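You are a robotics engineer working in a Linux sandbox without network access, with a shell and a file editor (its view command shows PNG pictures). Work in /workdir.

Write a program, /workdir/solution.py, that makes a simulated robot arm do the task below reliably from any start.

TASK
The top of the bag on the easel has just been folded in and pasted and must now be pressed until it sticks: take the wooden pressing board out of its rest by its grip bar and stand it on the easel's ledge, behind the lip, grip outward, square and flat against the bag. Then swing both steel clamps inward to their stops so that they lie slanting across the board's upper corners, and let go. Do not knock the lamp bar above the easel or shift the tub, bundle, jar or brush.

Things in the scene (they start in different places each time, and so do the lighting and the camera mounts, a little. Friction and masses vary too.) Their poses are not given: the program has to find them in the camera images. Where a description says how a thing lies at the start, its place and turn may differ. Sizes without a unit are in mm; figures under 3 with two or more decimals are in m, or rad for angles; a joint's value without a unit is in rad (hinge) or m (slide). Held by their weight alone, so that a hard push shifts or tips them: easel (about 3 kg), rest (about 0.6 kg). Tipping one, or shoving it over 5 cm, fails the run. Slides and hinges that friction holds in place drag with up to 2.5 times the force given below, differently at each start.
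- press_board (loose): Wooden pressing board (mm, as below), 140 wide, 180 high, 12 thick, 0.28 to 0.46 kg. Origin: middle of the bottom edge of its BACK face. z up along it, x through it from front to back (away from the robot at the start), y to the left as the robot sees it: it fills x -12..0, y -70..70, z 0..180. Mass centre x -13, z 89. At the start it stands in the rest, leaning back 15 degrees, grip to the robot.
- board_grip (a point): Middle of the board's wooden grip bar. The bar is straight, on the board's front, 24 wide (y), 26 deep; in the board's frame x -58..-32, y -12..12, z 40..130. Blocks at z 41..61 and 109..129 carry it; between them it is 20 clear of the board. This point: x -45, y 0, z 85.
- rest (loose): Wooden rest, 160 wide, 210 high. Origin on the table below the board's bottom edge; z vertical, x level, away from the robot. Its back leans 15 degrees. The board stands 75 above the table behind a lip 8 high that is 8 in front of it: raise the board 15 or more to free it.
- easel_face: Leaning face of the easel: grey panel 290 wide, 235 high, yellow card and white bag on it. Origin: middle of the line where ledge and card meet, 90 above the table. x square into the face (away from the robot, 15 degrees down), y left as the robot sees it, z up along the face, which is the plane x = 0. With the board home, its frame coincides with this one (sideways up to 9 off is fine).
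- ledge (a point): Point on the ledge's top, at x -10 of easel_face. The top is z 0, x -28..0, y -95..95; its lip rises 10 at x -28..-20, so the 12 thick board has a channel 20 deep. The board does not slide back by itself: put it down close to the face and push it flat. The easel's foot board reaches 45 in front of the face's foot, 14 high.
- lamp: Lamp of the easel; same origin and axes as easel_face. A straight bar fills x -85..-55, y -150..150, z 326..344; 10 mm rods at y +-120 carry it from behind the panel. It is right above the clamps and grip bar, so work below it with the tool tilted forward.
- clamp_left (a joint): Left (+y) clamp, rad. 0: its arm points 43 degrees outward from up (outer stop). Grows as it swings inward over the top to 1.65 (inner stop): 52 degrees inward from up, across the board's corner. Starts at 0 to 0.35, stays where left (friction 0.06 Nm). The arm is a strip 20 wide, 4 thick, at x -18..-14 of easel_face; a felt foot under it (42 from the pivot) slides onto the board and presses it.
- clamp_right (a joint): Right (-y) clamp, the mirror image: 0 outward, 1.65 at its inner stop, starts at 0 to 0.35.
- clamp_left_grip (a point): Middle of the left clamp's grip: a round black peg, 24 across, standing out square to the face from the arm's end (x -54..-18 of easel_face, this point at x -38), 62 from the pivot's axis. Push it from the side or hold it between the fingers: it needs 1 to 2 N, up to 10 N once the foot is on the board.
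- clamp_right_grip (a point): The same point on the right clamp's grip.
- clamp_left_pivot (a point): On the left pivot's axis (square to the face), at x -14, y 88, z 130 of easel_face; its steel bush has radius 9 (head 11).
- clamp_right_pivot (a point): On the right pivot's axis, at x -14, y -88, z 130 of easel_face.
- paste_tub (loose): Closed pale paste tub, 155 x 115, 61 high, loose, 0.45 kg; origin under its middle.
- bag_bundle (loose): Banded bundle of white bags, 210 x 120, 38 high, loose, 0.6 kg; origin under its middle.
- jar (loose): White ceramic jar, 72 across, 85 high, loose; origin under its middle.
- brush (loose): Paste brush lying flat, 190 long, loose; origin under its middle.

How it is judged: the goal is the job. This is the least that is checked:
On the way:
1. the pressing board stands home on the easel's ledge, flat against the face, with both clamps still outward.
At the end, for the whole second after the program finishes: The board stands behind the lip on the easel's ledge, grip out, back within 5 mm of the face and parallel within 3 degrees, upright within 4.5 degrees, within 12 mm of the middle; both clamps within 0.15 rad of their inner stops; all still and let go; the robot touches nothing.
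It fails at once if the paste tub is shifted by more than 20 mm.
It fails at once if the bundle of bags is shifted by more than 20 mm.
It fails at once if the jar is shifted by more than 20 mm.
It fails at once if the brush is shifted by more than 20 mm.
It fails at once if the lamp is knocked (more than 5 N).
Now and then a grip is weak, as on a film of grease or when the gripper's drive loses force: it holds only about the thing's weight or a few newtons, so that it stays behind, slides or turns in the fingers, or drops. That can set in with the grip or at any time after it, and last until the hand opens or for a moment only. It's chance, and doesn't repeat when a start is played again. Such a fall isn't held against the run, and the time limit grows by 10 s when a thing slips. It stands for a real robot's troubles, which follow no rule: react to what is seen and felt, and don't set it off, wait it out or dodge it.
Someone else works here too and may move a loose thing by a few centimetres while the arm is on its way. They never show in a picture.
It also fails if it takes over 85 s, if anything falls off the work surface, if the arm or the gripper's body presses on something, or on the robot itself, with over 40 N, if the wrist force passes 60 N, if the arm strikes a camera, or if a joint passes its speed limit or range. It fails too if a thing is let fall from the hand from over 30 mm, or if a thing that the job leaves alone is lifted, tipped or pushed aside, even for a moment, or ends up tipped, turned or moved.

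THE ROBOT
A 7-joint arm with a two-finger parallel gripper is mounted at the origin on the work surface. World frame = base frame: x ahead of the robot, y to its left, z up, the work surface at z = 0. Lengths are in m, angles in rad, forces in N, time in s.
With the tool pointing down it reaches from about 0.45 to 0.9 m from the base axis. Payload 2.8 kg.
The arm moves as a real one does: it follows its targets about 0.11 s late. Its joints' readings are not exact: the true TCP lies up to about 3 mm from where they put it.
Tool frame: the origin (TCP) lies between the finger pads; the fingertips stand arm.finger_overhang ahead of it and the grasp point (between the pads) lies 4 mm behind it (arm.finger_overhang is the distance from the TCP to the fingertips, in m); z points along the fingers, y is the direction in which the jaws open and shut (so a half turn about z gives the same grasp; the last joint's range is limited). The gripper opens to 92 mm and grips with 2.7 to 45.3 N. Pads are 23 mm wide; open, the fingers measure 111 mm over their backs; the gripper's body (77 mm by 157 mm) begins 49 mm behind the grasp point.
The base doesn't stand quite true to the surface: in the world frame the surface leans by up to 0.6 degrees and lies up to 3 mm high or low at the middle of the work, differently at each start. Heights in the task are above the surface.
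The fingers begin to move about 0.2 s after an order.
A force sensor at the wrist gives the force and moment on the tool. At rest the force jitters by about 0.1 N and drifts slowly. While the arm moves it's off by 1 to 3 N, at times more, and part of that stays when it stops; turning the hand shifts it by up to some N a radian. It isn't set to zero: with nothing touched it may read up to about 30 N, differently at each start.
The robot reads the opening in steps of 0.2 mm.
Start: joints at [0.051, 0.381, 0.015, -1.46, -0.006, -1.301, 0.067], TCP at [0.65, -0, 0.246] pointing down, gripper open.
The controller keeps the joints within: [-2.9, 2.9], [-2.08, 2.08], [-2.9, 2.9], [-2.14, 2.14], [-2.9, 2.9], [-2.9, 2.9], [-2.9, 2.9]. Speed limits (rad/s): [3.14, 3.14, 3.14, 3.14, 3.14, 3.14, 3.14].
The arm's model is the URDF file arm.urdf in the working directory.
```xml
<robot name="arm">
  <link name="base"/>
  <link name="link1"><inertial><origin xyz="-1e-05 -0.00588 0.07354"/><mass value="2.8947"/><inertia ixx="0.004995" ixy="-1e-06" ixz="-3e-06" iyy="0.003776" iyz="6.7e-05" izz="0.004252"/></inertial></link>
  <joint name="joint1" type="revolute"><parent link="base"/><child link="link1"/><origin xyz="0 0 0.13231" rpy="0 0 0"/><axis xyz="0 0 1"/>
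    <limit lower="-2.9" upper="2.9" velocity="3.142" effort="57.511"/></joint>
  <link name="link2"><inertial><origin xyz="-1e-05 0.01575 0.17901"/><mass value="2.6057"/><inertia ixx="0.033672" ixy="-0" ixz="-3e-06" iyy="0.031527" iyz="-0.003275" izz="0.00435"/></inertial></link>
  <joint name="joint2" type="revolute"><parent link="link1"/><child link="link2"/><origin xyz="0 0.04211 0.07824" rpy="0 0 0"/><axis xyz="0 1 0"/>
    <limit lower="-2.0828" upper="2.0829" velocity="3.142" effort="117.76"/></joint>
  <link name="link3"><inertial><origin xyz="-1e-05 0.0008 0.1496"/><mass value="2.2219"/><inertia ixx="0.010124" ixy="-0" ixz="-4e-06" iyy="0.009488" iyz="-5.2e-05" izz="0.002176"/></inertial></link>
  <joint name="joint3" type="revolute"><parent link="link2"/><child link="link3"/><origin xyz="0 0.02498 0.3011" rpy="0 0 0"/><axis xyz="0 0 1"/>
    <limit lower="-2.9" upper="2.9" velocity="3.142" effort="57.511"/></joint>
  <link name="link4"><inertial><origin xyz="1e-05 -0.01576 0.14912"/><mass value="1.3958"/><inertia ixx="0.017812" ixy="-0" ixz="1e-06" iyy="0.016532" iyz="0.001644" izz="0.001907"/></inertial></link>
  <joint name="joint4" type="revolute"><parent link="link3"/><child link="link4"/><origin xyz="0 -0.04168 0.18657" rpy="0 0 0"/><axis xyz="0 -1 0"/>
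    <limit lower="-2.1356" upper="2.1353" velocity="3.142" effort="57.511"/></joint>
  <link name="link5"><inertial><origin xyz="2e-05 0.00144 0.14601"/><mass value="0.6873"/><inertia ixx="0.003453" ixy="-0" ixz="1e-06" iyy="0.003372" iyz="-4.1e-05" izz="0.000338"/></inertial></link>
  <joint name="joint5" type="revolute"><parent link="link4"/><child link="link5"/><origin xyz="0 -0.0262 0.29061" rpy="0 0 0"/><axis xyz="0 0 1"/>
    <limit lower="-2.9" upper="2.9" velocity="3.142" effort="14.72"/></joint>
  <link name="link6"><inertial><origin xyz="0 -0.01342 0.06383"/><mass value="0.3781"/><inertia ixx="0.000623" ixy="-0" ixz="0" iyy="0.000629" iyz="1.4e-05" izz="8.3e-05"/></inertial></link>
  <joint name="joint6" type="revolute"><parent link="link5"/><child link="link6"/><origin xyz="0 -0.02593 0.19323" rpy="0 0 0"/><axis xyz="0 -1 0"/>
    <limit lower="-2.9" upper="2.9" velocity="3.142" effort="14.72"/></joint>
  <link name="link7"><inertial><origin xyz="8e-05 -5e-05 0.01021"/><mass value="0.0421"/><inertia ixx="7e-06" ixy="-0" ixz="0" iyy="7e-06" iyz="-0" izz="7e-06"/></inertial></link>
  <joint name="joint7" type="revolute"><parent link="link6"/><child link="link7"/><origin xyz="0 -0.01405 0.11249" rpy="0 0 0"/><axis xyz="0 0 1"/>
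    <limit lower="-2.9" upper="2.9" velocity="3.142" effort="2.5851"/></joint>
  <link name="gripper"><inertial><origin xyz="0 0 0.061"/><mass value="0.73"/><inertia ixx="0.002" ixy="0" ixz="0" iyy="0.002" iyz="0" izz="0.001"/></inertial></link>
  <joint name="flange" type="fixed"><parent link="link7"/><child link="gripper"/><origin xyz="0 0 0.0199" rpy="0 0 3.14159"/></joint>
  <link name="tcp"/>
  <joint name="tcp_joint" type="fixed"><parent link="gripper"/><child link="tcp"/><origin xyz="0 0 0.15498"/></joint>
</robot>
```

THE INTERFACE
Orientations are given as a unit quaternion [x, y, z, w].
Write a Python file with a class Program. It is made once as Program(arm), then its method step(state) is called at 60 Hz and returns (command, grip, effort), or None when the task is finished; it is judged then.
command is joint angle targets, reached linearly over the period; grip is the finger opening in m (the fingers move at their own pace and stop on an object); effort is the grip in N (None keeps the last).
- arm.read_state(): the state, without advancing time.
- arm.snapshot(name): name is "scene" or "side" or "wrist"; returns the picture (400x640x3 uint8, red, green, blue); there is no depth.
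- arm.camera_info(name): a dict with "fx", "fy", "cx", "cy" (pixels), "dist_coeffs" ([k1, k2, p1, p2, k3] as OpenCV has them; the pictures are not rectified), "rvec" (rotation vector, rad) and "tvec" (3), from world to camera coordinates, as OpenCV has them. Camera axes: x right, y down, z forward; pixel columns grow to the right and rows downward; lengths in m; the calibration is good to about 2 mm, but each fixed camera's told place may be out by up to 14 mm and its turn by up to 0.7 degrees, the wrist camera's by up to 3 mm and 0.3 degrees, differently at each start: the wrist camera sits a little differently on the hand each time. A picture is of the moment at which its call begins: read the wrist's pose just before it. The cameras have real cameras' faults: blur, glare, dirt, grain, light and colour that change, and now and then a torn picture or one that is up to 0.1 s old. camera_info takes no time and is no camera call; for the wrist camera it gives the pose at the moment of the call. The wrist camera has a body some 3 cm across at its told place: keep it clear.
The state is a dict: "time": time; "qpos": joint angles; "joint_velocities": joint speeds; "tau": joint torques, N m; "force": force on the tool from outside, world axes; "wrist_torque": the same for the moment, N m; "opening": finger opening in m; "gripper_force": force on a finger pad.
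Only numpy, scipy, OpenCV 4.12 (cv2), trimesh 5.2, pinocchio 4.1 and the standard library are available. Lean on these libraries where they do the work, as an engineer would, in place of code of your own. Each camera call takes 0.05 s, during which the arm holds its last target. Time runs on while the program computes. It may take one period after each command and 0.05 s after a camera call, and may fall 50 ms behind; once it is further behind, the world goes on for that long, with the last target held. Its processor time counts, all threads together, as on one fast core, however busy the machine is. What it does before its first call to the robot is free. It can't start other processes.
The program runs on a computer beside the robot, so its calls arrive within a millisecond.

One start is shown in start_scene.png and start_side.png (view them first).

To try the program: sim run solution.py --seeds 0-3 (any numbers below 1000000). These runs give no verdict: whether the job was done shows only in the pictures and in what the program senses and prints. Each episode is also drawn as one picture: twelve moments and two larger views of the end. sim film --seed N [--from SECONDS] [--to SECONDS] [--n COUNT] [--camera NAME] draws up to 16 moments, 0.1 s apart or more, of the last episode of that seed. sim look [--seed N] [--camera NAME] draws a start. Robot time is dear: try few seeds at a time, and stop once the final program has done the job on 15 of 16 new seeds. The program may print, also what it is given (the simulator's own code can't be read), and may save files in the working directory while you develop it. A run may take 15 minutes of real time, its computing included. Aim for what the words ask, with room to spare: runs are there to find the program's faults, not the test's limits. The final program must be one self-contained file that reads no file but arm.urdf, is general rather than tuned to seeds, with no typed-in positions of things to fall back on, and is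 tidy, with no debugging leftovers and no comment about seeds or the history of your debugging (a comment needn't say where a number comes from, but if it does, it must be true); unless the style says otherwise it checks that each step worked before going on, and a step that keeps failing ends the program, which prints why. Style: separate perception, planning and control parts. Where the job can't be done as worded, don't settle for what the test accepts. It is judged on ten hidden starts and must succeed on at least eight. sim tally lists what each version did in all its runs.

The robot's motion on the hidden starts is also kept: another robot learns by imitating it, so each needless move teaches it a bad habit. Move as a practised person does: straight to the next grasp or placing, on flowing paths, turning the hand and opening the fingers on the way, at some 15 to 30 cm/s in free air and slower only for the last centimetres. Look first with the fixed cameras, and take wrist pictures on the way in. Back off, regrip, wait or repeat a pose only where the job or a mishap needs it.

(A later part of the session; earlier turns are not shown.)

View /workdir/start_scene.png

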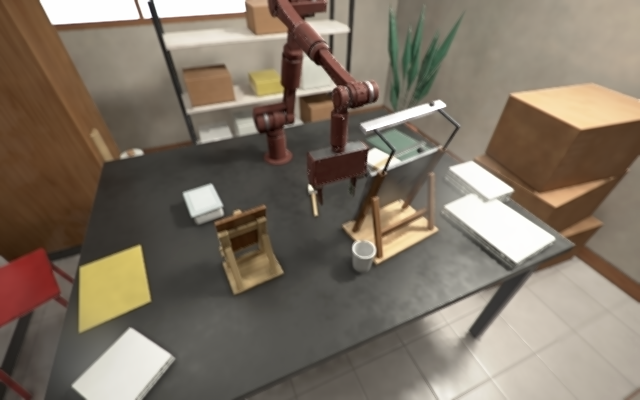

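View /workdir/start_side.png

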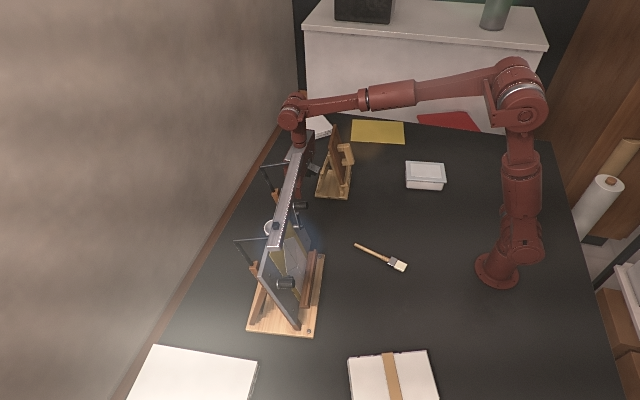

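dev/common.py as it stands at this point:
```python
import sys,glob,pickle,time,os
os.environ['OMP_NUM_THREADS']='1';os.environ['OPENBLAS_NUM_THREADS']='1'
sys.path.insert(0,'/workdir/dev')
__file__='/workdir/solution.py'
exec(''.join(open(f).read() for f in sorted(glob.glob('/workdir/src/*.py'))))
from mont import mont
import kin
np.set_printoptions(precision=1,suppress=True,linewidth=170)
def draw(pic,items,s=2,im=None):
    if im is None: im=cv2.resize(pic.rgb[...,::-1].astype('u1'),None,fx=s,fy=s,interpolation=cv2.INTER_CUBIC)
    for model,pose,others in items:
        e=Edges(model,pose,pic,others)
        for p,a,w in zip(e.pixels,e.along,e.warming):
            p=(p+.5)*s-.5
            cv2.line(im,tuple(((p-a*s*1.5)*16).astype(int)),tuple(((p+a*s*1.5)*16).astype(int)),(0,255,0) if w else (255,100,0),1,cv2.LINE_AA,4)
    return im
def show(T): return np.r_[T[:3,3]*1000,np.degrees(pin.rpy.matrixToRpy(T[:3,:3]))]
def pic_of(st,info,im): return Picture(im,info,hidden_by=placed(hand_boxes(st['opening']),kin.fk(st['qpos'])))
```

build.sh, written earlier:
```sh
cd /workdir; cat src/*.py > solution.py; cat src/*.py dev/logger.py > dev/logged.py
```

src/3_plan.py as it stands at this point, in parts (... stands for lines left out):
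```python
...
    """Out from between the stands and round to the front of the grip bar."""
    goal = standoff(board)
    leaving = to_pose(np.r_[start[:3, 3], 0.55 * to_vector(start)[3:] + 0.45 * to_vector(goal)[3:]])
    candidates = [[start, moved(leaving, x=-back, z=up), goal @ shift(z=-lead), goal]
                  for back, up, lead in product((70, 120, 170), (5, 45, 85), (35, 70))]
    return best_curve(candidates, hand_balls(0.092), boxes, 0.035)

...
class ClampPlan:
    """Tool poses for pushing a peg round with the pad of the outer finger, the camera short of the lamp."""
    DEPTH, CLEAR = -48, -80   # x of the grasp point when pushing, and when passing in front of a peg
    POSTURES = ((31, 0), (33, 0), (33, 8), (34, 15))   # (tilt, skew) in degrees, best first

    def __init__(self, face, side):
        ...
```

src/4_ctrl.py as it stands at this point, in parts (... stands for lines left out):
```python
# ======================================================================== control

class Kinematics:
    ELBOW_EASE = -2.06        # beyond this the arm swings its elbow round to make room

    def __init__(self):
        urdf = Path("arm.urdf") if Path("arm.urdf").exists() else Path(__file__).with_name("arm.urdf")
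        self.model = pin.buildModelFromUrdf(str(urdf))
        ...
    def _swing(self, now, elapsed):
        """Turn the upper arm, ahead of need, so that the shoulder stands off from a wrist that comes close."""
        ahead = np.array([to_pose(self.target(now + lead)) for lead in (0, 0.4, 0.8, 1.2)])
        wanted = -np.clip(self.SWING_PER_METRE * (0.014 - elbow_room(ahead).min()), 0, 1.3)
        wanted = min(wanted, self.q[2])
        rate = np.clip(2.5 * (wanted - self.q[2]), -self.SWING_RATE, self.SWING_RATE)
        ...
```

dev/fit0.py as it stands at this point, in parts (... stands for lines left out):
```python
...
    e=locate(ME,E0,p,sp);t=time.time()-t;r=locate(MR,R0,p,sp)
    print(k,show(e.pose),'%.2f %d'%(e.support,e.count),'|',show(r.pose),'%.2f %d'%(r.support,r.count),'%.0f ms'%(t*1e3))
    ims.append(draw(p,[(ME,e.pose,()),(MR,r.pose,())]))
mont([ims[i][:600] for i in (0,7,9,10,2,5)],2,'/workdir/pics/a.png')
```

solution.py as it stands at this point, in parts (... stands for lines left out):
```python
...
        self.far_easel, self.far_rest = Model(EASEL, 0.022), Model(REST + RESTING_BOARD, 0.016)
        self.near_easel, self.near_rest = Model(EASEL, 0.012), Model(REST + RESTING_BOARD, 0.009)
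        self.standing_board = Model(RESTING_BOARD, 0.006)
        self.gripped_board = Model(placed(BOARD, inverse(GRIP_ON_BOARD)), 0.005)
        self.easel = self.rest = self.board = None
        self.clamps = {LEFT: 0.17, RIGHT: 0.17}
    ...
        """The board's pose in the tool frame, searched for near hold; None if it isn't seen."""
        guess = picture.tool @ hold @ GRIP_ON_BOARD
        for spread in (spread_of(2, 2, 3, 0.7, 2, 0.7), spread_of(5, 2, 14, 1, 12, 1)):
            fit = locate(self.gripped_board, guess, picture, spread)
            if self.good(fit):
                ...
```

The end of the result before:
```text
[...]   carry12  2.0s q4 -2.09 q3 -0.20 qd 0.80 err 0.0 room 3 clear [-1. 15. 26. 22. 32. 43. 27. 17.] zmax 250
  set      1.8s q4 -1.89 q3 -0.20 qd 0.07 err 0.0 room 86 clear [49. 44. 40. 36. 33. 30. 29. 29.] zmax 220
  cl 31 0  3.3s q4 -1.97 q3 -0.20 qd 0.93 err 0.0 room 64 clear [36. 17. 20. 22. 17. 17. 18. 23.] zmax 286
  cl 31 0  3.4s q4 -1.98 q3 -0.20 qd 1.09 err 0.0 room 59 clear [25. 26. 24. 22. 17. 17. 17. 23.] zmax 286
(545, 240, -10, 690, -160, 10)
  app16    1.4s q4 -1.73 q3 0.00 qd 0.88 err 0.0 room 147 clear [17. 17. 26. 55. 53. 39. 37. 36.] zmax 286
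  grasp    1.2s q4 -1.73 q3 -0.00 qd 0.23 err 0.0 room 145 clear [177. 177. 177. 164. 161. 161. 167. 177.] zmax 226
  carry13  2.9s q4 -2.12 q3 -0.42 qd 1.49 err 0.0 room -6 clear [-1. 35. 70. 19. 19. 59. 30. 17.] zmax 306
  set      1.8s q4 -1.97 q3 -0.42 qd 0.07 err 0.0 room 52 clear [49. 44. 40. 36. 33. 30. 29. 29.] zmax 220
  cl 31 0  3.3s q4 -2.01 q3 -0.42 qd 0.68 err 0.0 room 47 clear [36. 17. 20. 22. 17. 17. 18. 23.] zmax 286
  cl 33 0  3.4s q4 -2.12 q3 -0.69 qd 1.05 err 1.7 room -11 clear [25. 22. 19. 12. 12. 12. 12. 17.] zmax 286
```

```bash
cd /workdir; python3 - <<'E'
s=open('src/3_plan.py').read()
s=s.replace("moved(leaving, x=-back, z=up)","moved(leaving, -back, aside, up)").replace("for back, up, lead in product((70, 120, 170), (5, 45, 85), (35, 70))","for back, aside, up, lead in product((70, 120, 170), (-25, 0, 25), (5, 45, 85), (35, 70))")
s=s.replace("((31, 0), (33, 0), (33, 8), (34, 15))","((30, 0), (32, 0), (32, 8), (33, 15))").replace("> -0.022","> -0.018")
open('src/3_plan.py','w').write(s)
s=open('src/4_ctrl.py').read()
s=s.replace("(0.014 - elbow_room","(0.026 - elbow_room").replace("    ELBOW_EASE = -2.06        # beyond this the arm swings its elbow round to make room\n\n","")
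open('src/4_ctrl.py','w').write(s)
E
python3 dev/offline.py | grep -E "app|cl " | awk '{print}' | cut -c1-110; sh dev/build.sh; sim run dev/logged.py --seeds 0-1
```

```text
  app47    1.6s q4 -1.85 q3 0.00 qd 1.01 err 0.0 room 96 clear [43. 44. 37. 32. 41. 39. 39. 36.] zmax 262
  cl 30 0  3.3s q4 -2.05 q3 -0.29 qd 0.96 err 0.0 room 36 clear [36. 18. 22. 25. 19. 19. 20. 25.] zmax 286
  cl 30 0  3.4s q4 -2.08 q3 -0.29 qd 1.40 err 0.0 room 14 clear [28. 28. 27. 25. 19. 19. 20. 25.] zmax 286
  app50    1.5s q4 -2.01 q3 0.00 qd 0.81 err 0.0 room 39 clear [16. 16. 28. 35. 52. 47. 38. 36.] zmax 294
  cl 30 0  3.3s q4 -1.99 q3 -0.60 qd 0.70 err 0.0 room 47 clear [36. 18. 22. 25. 19. 19. 20. 25.] zmax 286
  cl 32 0  3.4s q4 -2.12 q3 -0.89 qd 1.10 err 0.0 room -15 clear [27. 24. 22. 19. 14. 14. 15. 20.] zmax 286
  app49    1.4s q4 -1.99 q3 0.00 qd 1.18 err 0.0 room 64 clear [-2. -2. 11. 33. 57. 48. 38. 36.] zmax 294
  cl 30 0  3.3s q4 -2.00 q3 -0.48 qd 0.70 err 0.0 room 9 clear [36. 18. 22. 25. 19. 19. 20. 25.] zmax 286
  cl 30 0  3.4s q4 -1.91 q3 -0.48 qd 1.11 err 0.0 room 36 clear [28. 28. 27. 25. 19. 19. 20. 25.] zmax 286
  app48    1.6s q4 -1.92 q3 0.00 qd 0.80 err 0.0 room 90 clear [ 8. 10. 32. 59. 52. 36. 35. 36.] zmax 286
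  cl 32 8  3.3s q4 -1.99 q3 -0.64 qd 0.82 err 0.0 room -4 clear [36. 17. 19. 21. 16. 16. 17. 22.] zmax 286
  cl 30 0  3.4s q4 -1.87 q3 -0.64 qd 0.94 err 0.0 room 41 clear [24. 25. 27. 25. 19. 19. 20. 25.] zmax 286
  app47    1.3s q4 -1.96 q3 0.00 qd 0.93 err 0.0 room 66 clear [ 4. 10. 35. 42. 42. 39. 37. 36.] zmax 251
  cl 30 0  3.3s q4 -1.96 q3 -0.68 qd 0.91 err 0.0 room 11 clear [36. 18. 22. 25. 19. 19. 20. 25.] zmax 286
  cl 30 0  3.4s q4 -1.87 q3 -0.68 qd 1.13 err 0.0 room 43 clear [28. 28. 27. 25. 19. 19. 20. 25.] zmax 286
  app45    1.4s q4 -1.87 q3 0.00 qd 0.82 err 0.0 room 96 clear [26. 30. 45. 51. 41. 35. 36. 36.] zmax 268
  cl 30 0  3.3s q4 -2.10 q3 -0.41 qd 0.91 err 0.0 room 13 clear [36. 18. 22. 25. 19. 19. 20. 25.] zmax 286
  cl 32 0  3.4s q4 -2.10 q3 -0.74 qd 1.39 err 0.0 room -8 clear [27. 24. 22. 19. 14. 14. 15. 20.] zmax 286
  app47    1.5s q4 -2.06 q3 -0.32 qd 0.72 err 0.0 room 11 clear [-8.  1. 29. 41. 48. 40. 38. 36.] zmax 268
  cl 30 0  3.3s q4 -1.93 q3 -0.47 qd 0.75 err 0.0 room 54 clear [36. 18. 22. 25. 19. 19. 20. 25.] zmax 286
  cl 30 0  3.4s q4 -1.90 q3 -0.47 qd 0.90 err 0.0 room 54 clear [28. 28. 27. 25. 19. 19. 20. 25.] zmax 286
  app53    1.4s q4 -1.78 q3 0.00 qd 0.88 err 0.0 room 141 clear [-4.  3. 32. 69. 57. 41. 38. 36.] zmax 268
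  cl 30 0  3.3s q4 -2.02 q3 -0.00 qd 0.66 err 0.0 room 52 clear [36. 18. 22. 25. 19. 19. 20. 25.] zmax 286
  cl 30 0  3.4s q4 -1.98 q3 -0.00 qd 0.92 err 0.0 room 52 clear [28. 28. 27. 25. 19. 19. 20. 25.] zmax 286
  app49    1.5s q4 -2.06 q3 -0.32 qd 0.79 err 0.0 room 11 clear [-8.  2. 19. 44. 39. 36. 36. 36.] zmax 251
  cl 30 0  3.3s q4 -1.95 q3 -0.47 qd 0.90 err 0.0 room 60 clear [36. 18. 22. 25. 19. 19. 20. 25.] zmax 286
  cl 30 0  3.4s q4 -1.95 q3 -0.47 qd 1.00 err 0.0 room 54 clear [28. 28. 27. 25. 19. 19. 20. 25.] zmax 286
  app51    1.4s q4 -1.73 q3 0.00 qd 0.89 err 0.0 room 147 clear [19. 19. 31. 62. 55. 41. 38. 36.] zmax 286
  cl 30 0  3.3s q4 -1.99 q3 -0.68 qd 0.67 err 0.0 room 44 clear [36. 18. 22. 25. 19. 19. 20. 25.] zmax 286
  cl 32 -8 3.4s q4 -2.11 q3 -0.68 qd 0.94 err 0.0 room -5 clear [27. 22. 19. 16. 11. 11. 12. 17.] zmax 286
seed 0: ran (17.04 s, 0.34 s of it while the program computed)
  peaks (forces smoothed over 0.04 s; joint_speed as a share of its limit): {'wrist_N': 12.53, 'joint_speed': 0.61}
  printed:
      2.5 s  close
      2.9 s  closed 0.02378
      5.4 s  in
      7.0 s  down False [-2.7 -0.  -2.3]
      7.0 s  flat True [-2.7 -0.  -2.3]
      7.2 s  clamp 1 None other None board [-0.  -1.5 -0.8 -0.5  1.4  1.3]
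      7.6 s  clamp 1 None other None board [ 2.8  1.8  0.3  0.3  0.1 -0.3]
      7.9 s  clamp 1 None other None board None
      8.2 s  clamp 1 0.8200000000000002 other 1.2800000000000002 board [-1.1  9.9  0.5  0.2  0.   0.2]
     10.8 s  swung False [-44.2  21.2 162.8] [-44.5  22.5 165.6]
     10.8 s  clamp -1 None other 1.6400000000000003 board None
     11.1 s  clamp -1 1.3400000000000003 other 1.6400000000000003 board None
     11.4 s  clamp -1 1.3877787807814457e-17 other 1.7000000000000002 board None
     11.7 s  clamp -1 None other None board None
     14.4 s  swung False [-44.3 -23.2 164. ] [-44.5 -22.5 165.6]
     15.7 s  1.7000000000000002 None
    /workdir/data/run_1799221993.43.pkl
seed 1: ran (17.42 s, 0.36 s of it while the program computed)
  peaks (forces smoothed over 0.04 s; joint_speed as a share of its limit): {'wrist_N': 13.19, 'joint_speed': 0.67}
  printed:
      2.4 s  close
      2.8 s  closed 0.02378
      5.5 s  in
      6.9 s  down True [-1.7  1.1 -2.8]
      7.3 s  flat True [ 4.6  1.5 -2.8]
      7.6 s  clamp 1 None other None board [ 3.3  1.6 -0.9 -0.1  0.1  0.3]
      7.9 s  clamp 1 None other None board [ 3.1  1.7 -1.2 -0.2  0.2 -0.1]
      8.2 s  clamp 1 -0.1 other None board [ 1.4  6.4 -0.4  0.  -0.6 -0.2]
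      8.5 s  clamp 1 None other None board [-1.  11.3  3.1 -0.3  0.2 -0.1]
     11.2 s  swung False [-44.4  23.4 165.5] [-44.5  22.5 165.6]
     11.2 s  clamp -1 None other None board [-1.7  7.3 -0.7  0.3  0.1  0. ]
     11.5 s  clamp -1 None other 1.5600000000000003 board [ 1.9  7.1  5.2 -0.3 -1.6 -0. ]
     11.8 s  clamp -1 -0.06 other None board [-0.9 -2.2 -2.3 -0.6 -1.8 -0. ]
     12.1 s  clamp -1 None other None board None
     14.8 s  swung False [-41.7 -25.  165.6] [-44.6 -22.5 165.4]
     16.1 s  None None
    /workdir/data/run_1799221987.68.pkl
seed 0 drawn, picture: /workdir/pics/film_19_0.png
seed 1 drawn, picture: /workdir/pics/film_19_1.png
2 run
```

View /workdir/pics/film_19_0.png

```bash
cd /workdir; python3 -c "import matplotlib" ; cat > dev/ana.py <<'E'
from common import *
def load(n): return pickle.load(open(n if n.endswith('pkl') else sorted(glob.glob(f'/workdir/data/*{n}*'))[-1],'rb'))
K=Kinematics()
def plot(series,t,out,notes=()):
    Wd=1800;ims=[]
    for name,Y in series:
        Y=np.asarray(Y,float).reshape(len(t),-1);im=np.full((220,Wd,3),255,'u1');lo,hi=Y.min(),Y.max()+1e-9
        X=((t-t[0])/(t[-1]-t[0])*(Wd-1)).astype(int)
        for s in range(int(t[0])+1,int(t[-1])+1):
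            x=int((s-t[0])/(t[-1]-t[0])*Wd);cv2.line(im,(x,0),(x,220),(220,220,220));cv2.putText(im,str(s),(x,215),0,.4,(0,0,0))
        z=int(210-200*(0-lo)/(hi-lo));cv2.line(im,(0,z),(Wd,z),(200,200,200))
        for y,c in zip(Y.T,[(0,0,255),(0,160,0),(255,0,0),(0,0,0)]):cv2.polylines(im,[np.c_[X,210-200*(y-lo)/(hi-lo)].astype(np.int32)],False,c)
        cv2.putText(im,f'{name} [{lo:.3g},{hi:.3g}]',(5,15),0,.5,(0,0,0));ims.append(im)
    cv2.imwrite(out,np.vstack(ims))
def traces(L,out,t0=0,t1=99):
    T=[x for x in L['ticks'] if x[1] and t0<=x[0]['time']<=t1];t=np.array([s['time'] for s,_ in T]);F=L['face'][:3,:3]
    P=np.array([K.tool(s['qpos'])[:3,3] for s,_ in T]);C=np.array([K.tool(c[0])[:3,3] for _,c in T])
    f=np.array([s['force'] for s,_ in T]);f=(f-L['ticks'][0][0]['force'])@F
    plot([('force(face)',f),('speed',[K.speed(s['qpos'],s['joint_velocities']) for s,_ in T]),('pos',(P-L['face'][:3,3])@F*1000),('cmd-pos',np.clip((C-P)@F*1000,-8,8)),('open,gf',[(s['opening']*1000,s['gripper_force']) for s,_ in T]),('torque',np.array([s['wrist_torque']-L['ticks'][0][0]['wrist_torque'] for s,_ in T])@F)],t,out)
def fits(L):
    for k,n,g,p,s,c,sg in L['fits']:
        cam,st=L['pics'][k][:2]
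        if cam!='wrist':continue
        v=show(p)
        if n=='gripped_board' and st['gripper_force']>1: v=show(inverse(K.tool(st['qpos'])@inverse(GRASP)@GRIP_ON_BOARD)@p)
        print('%2d %5.2f v%.2f %-15s'%(k,st['time'],K.speed(st['qpos'],st['joint_velocities']),n),v,'%.2f %3d'%(s,c),sg*np.r_[[1e3]*3,[57]*3])
def sheet(L,out,ks=None,cols=4):
    V=Vision(None,K);ims=[]
    for k,(cam,st,i,im) in enumerate(L['pics']):
        if (ks is None and cam!='wrist') or (ks is not None and k not in ks):continue
        p=pic_of(st,i,im);last={n:P for kk,n,g,P,s,c,sg in L['fits'] if kk==k and hasattr(V,n)}
        o=draw(p,[(getattr(V,n),P,()) for n,P in last.items()],1);cv2.putText(o,'%d %.1f'%(k,st['time']),(5,20),0,.7,(0,255,255),2);ims.append(o)
    mont(ims,cols,out)
if __name__=='__main__':
    L=load(sys.argv[1]);fits(L);traces(L,'/workdir/pics/a.png',*map(float,sys.argv[2:]));sheet(L,'/workdir/pics/b.png')
E
python3 dev/ana.py 1993.43
```

View /workdir/pics/a.png

View /workdir/pics/b.png

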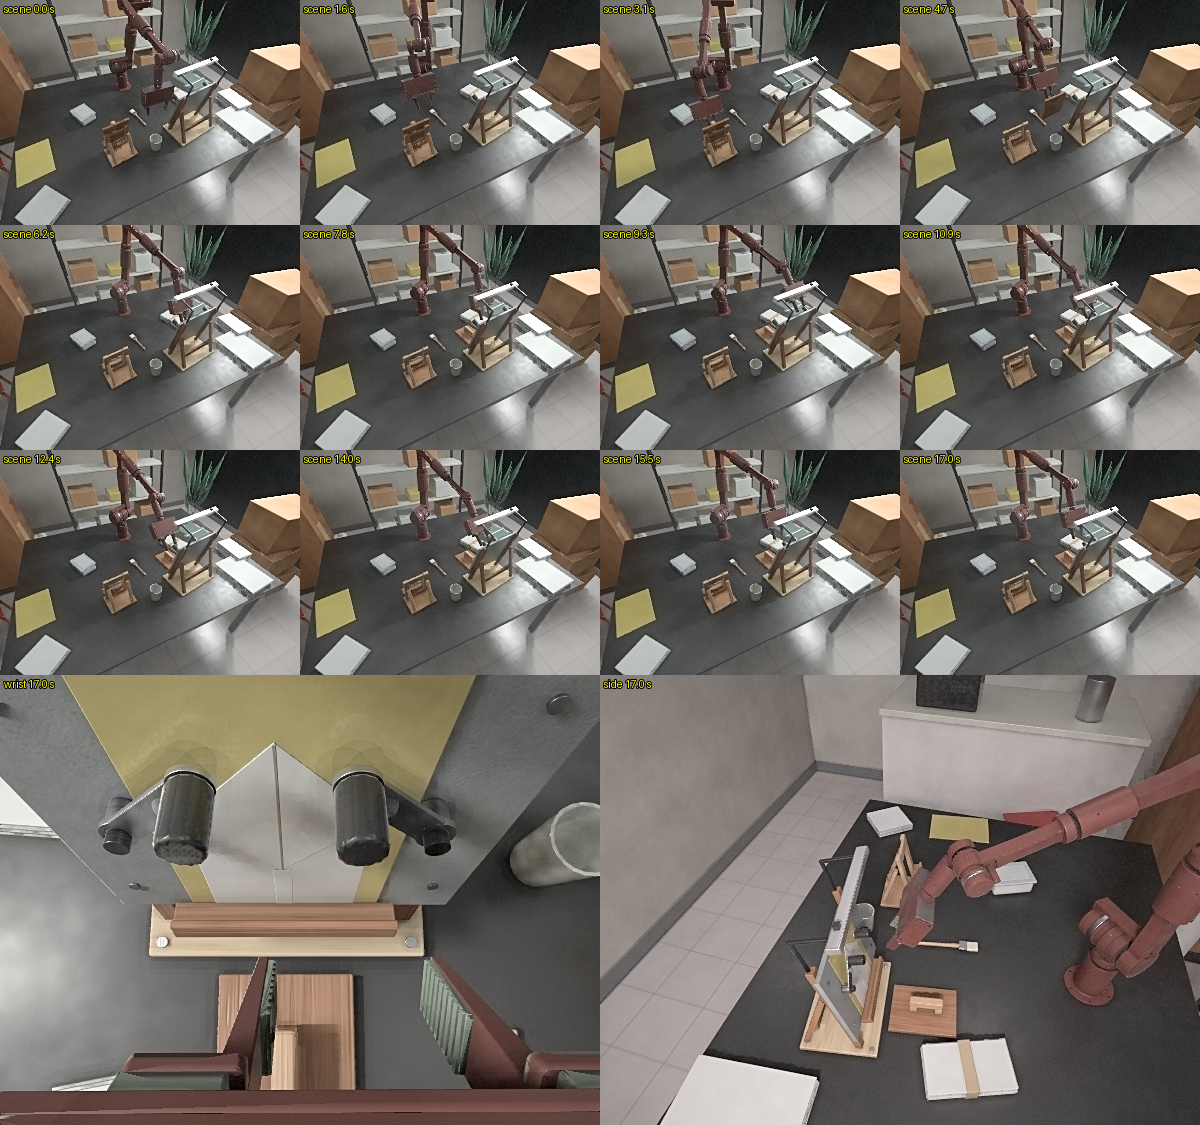

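```text
 2  0.44 v0.00 near_easel      [590.6 242.3   3.   -0.1  -0.1  10.4] 0.55 156 [1.1 0.9 1.9 0.3 0.2 0.4]
 3  1.04 v0.25 near_rest       [ 616.2 -226.7    2.    -0.    -0.1    8.6] 0.70 144 [0.4 1.1 1.8 0.3 0.2 0.3]
 3  1.04 v0.25 standing_board  [ 615.2 -226.2    2.7   -0.1   -0.1    7.8] 0.73  44 [1.6 2.3 2.6 0.4 0.4 0.8]
 3  1.04 v0.25 near_easel      [593.  241.7   5.5  -0.2  -0.3  10. ] 0.47 152 [0.7 1.  1.8 0.3 0.2 0.4]
 4  1.36 v0.25 near_rest       [ 614.6 -232.2    4.8   -0.1   -0.1   11. ] 0.43 179 [0.6 1.2 1.9 0.3 0.2 0.5]
 4  1.36 v0.25 standing_board  [ 613.6 -226.4    4.1   -0.2    0.     9.9] 0.52  72 [1.4 1.7 2.  0.4 0.4 0.5]
 4  1.36 v0.25 near_easel      [590.7 241.8   5.   -0.1  -0.2  10.2] 0.60 128 [1.1 1.1 2.  0.3 0.3 0.5]
 5  1.66 v0.29 near_rest       [ 613.1 -224.7    2.6   -0.2   -0.1    8.6] 0.55 145 [0.9 0.6 1.3 0.2 0.2 0.3]
 5  1.66 v0.29 standing_board  [ 614.  -225.5    1.4   -0.2   -0.2    8.6] 0.76  94 [1.  1.5 1.5 0.3 0.3 0.3]
 6  1.98 v0.17 near_rest       [ 612.9 -224.9    0.8   -0.1    0.     8.6] 0.80 118 [0.5 0.8 0.7 0.2 0.2 0.3]
 6  1.98 v0.17 standing_board  [ 612.9 -224.6    0.5    0.     0.     8.6] 0.83 129 [0.9 0.8 0.6 0.2 0.3 0.3]
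 7  2.89 v0.00 gripped_board   [ 0.7 -1.2 -2.   0.   0.1 -0.3] 0.89 129 [0.2 0.3 0.2 0.2 0.2 0.2]
 8  3.31 v0.14 gripped_board   [ 0.1 -0.6 -4.6 -0.1  3.  -0.6] 0.63 133 [0.2 0.5 0.7 0.2 0.2 0.3]
 8  3.31 v0.14 near_easel      [591.  242.5   4.5  -0.1  -0.2  10.1] 0.92  12 [4.9 2.7 2.7 0.3 0.3 0.8]
 8  3.31 v0.14 near_easel      [587.5 242.3   4.3  -0.1  -0.2  10. ] 1.00  12 [3.8 3.2 3.  0.3 0.3 1.1]
 9  3.62 v0.13 gripped_board   [ 3.8 -0.1 -3.4 -0.1  0.7 -0.9] 0.56 133 [0.2 0.5 0.7 0.2 0.2 0.3]
 9  3.62 v0.13 near_easel      [589.6 242.7   4.3  -0.1  -0.2   9.9] 0.98  22 [2.  2.1 2.4 0.3 0.3 0.6]
 9  3.62 v0.13 near_easel      [589.6 242.9   4.2  -0.1  -0.2   9.9] 0.98  22 [2.3 2.4 2.5 0.3 0.3 0.7]
10  3.94 v0.29 gripped_board   [ 6.1  0.4 -1.2 -0.4 -0.4 -0.6] 0.50 135 [0.2 0.6 0.6 0.3 0.3 0.3]
10  3.94 v0.29 near_easel      [589.8 242.7   4.6  -0.1  -0.2  10. ] 0.57  57 [1.8 1.7 2.3 0.3 0.3 0.6]
11  4.26 v0.31 gripped_board   [ 5.8 -0.  -0.7 -0.6 -0.3 -0.4] 0.54 135 [0.2 0.5 0.5 0.3 0.3 0.3]
11  4.26 v0.31 near_easel      [590.1 241.8   4.4  -0.1  -0.2  10.3] 0.57  81 [1.3 1.6 2.5 0.3 0.3 0.7]
12  4.58 v0.30 gripped_board   [ 5.1 -0.1 -0.8 -0.2 -0.9 -0.6] 0.57 132 [0.2 0.5 0.5 0.3 0.3 0.3]
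12  4.58 v0.30 near_easel      [590.5 240.4   4.3  -0.1  -0.1  10.4] 0.72  86 [0.7 1.6 2.4 0.3 0.3 0.5]
13  4.89 v0.27 gripped_board   [ 5.   0.   0.4 -0.  -1.  -0.8] 0.53 132 [0.2 0.5 0.6 0.3 0.3 0.3]
13  4.89 v0.27 near_easel      [591.1 242.3   4.7  -0.1  -0.1  10.2] 0.63  71 [1.  2.1 2.6 0.3 0.3 0.7]
14  5.21 v0.24 gripped_board   [ 5.   0.1 -0.6 -0.1 -0.9 -0.8] 0.61 132 [0.2 0.5 0.5 0.2 0.2 0.3]
14  5.21 v0.24 near_easel      [592.2 242.6   5.1  -0.1  -0.1  10. ] 0.61  46 [1.9 1.5 2.8 0.3 0.3 0.9]
15  7.24 v0.01 gripped_board   [573.6 237.6 194.9  -0.3  16.2  11.5] 0.46  86 [0.6 0.4 2.4 0.5 0.7 0.4]
16  7.56 v0.09 gripped_board   [573.8 240.8 194.8   0.2  15.    9.9] 0.46  95 [0.3 0.8 1.8 0.3 0.3 0.5]
17  7.88 v0.21 gripped_board   [568.6 247.2 196.7   0.3  14.3  11.1] 0.40  85 [0.8 1.3 2.3 0.3 0.5 1.1]
18  8.18 v0.25 gripped_board   [568.6 248.  196.    0.1  14.9  10.4] 0.53 101 [1.5 0.7 1.9 0.3 0.6 1.1]
19 10.81 v0.00 gripped_board   [-23.  -18.4 -68.   -0.5  19.7  -0.2] 0.37  57 [1.7 1.2 2.1 0.9 1.1 1. ]
20 11.11 v0.06 gripped_board   [566.4 240.1 195.8  -1.   14.9  10. ] 0.36  58 [1.7 1.3 1.8 0.9 1.1 1. ]
21 11.41 v0.18 gripped_board   [569.6 240.2 197.4   0.1  14.    9.9] 0.43  86 [0.8 1.2 1.9 0.6 0.7 1. ]
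22 11.72 v0.24 gripped_board   [570.1 223.8 196.4  -0.   14.8   9. ] 0.40  60 [1.  1.3 2.6 0.4 0.8 1.1]
Traceback (most recent call last):
  File "<string>", line 1, in <module>
    import matplotlib
ModuleNotFoundError: No module named 'matplotlib'
```

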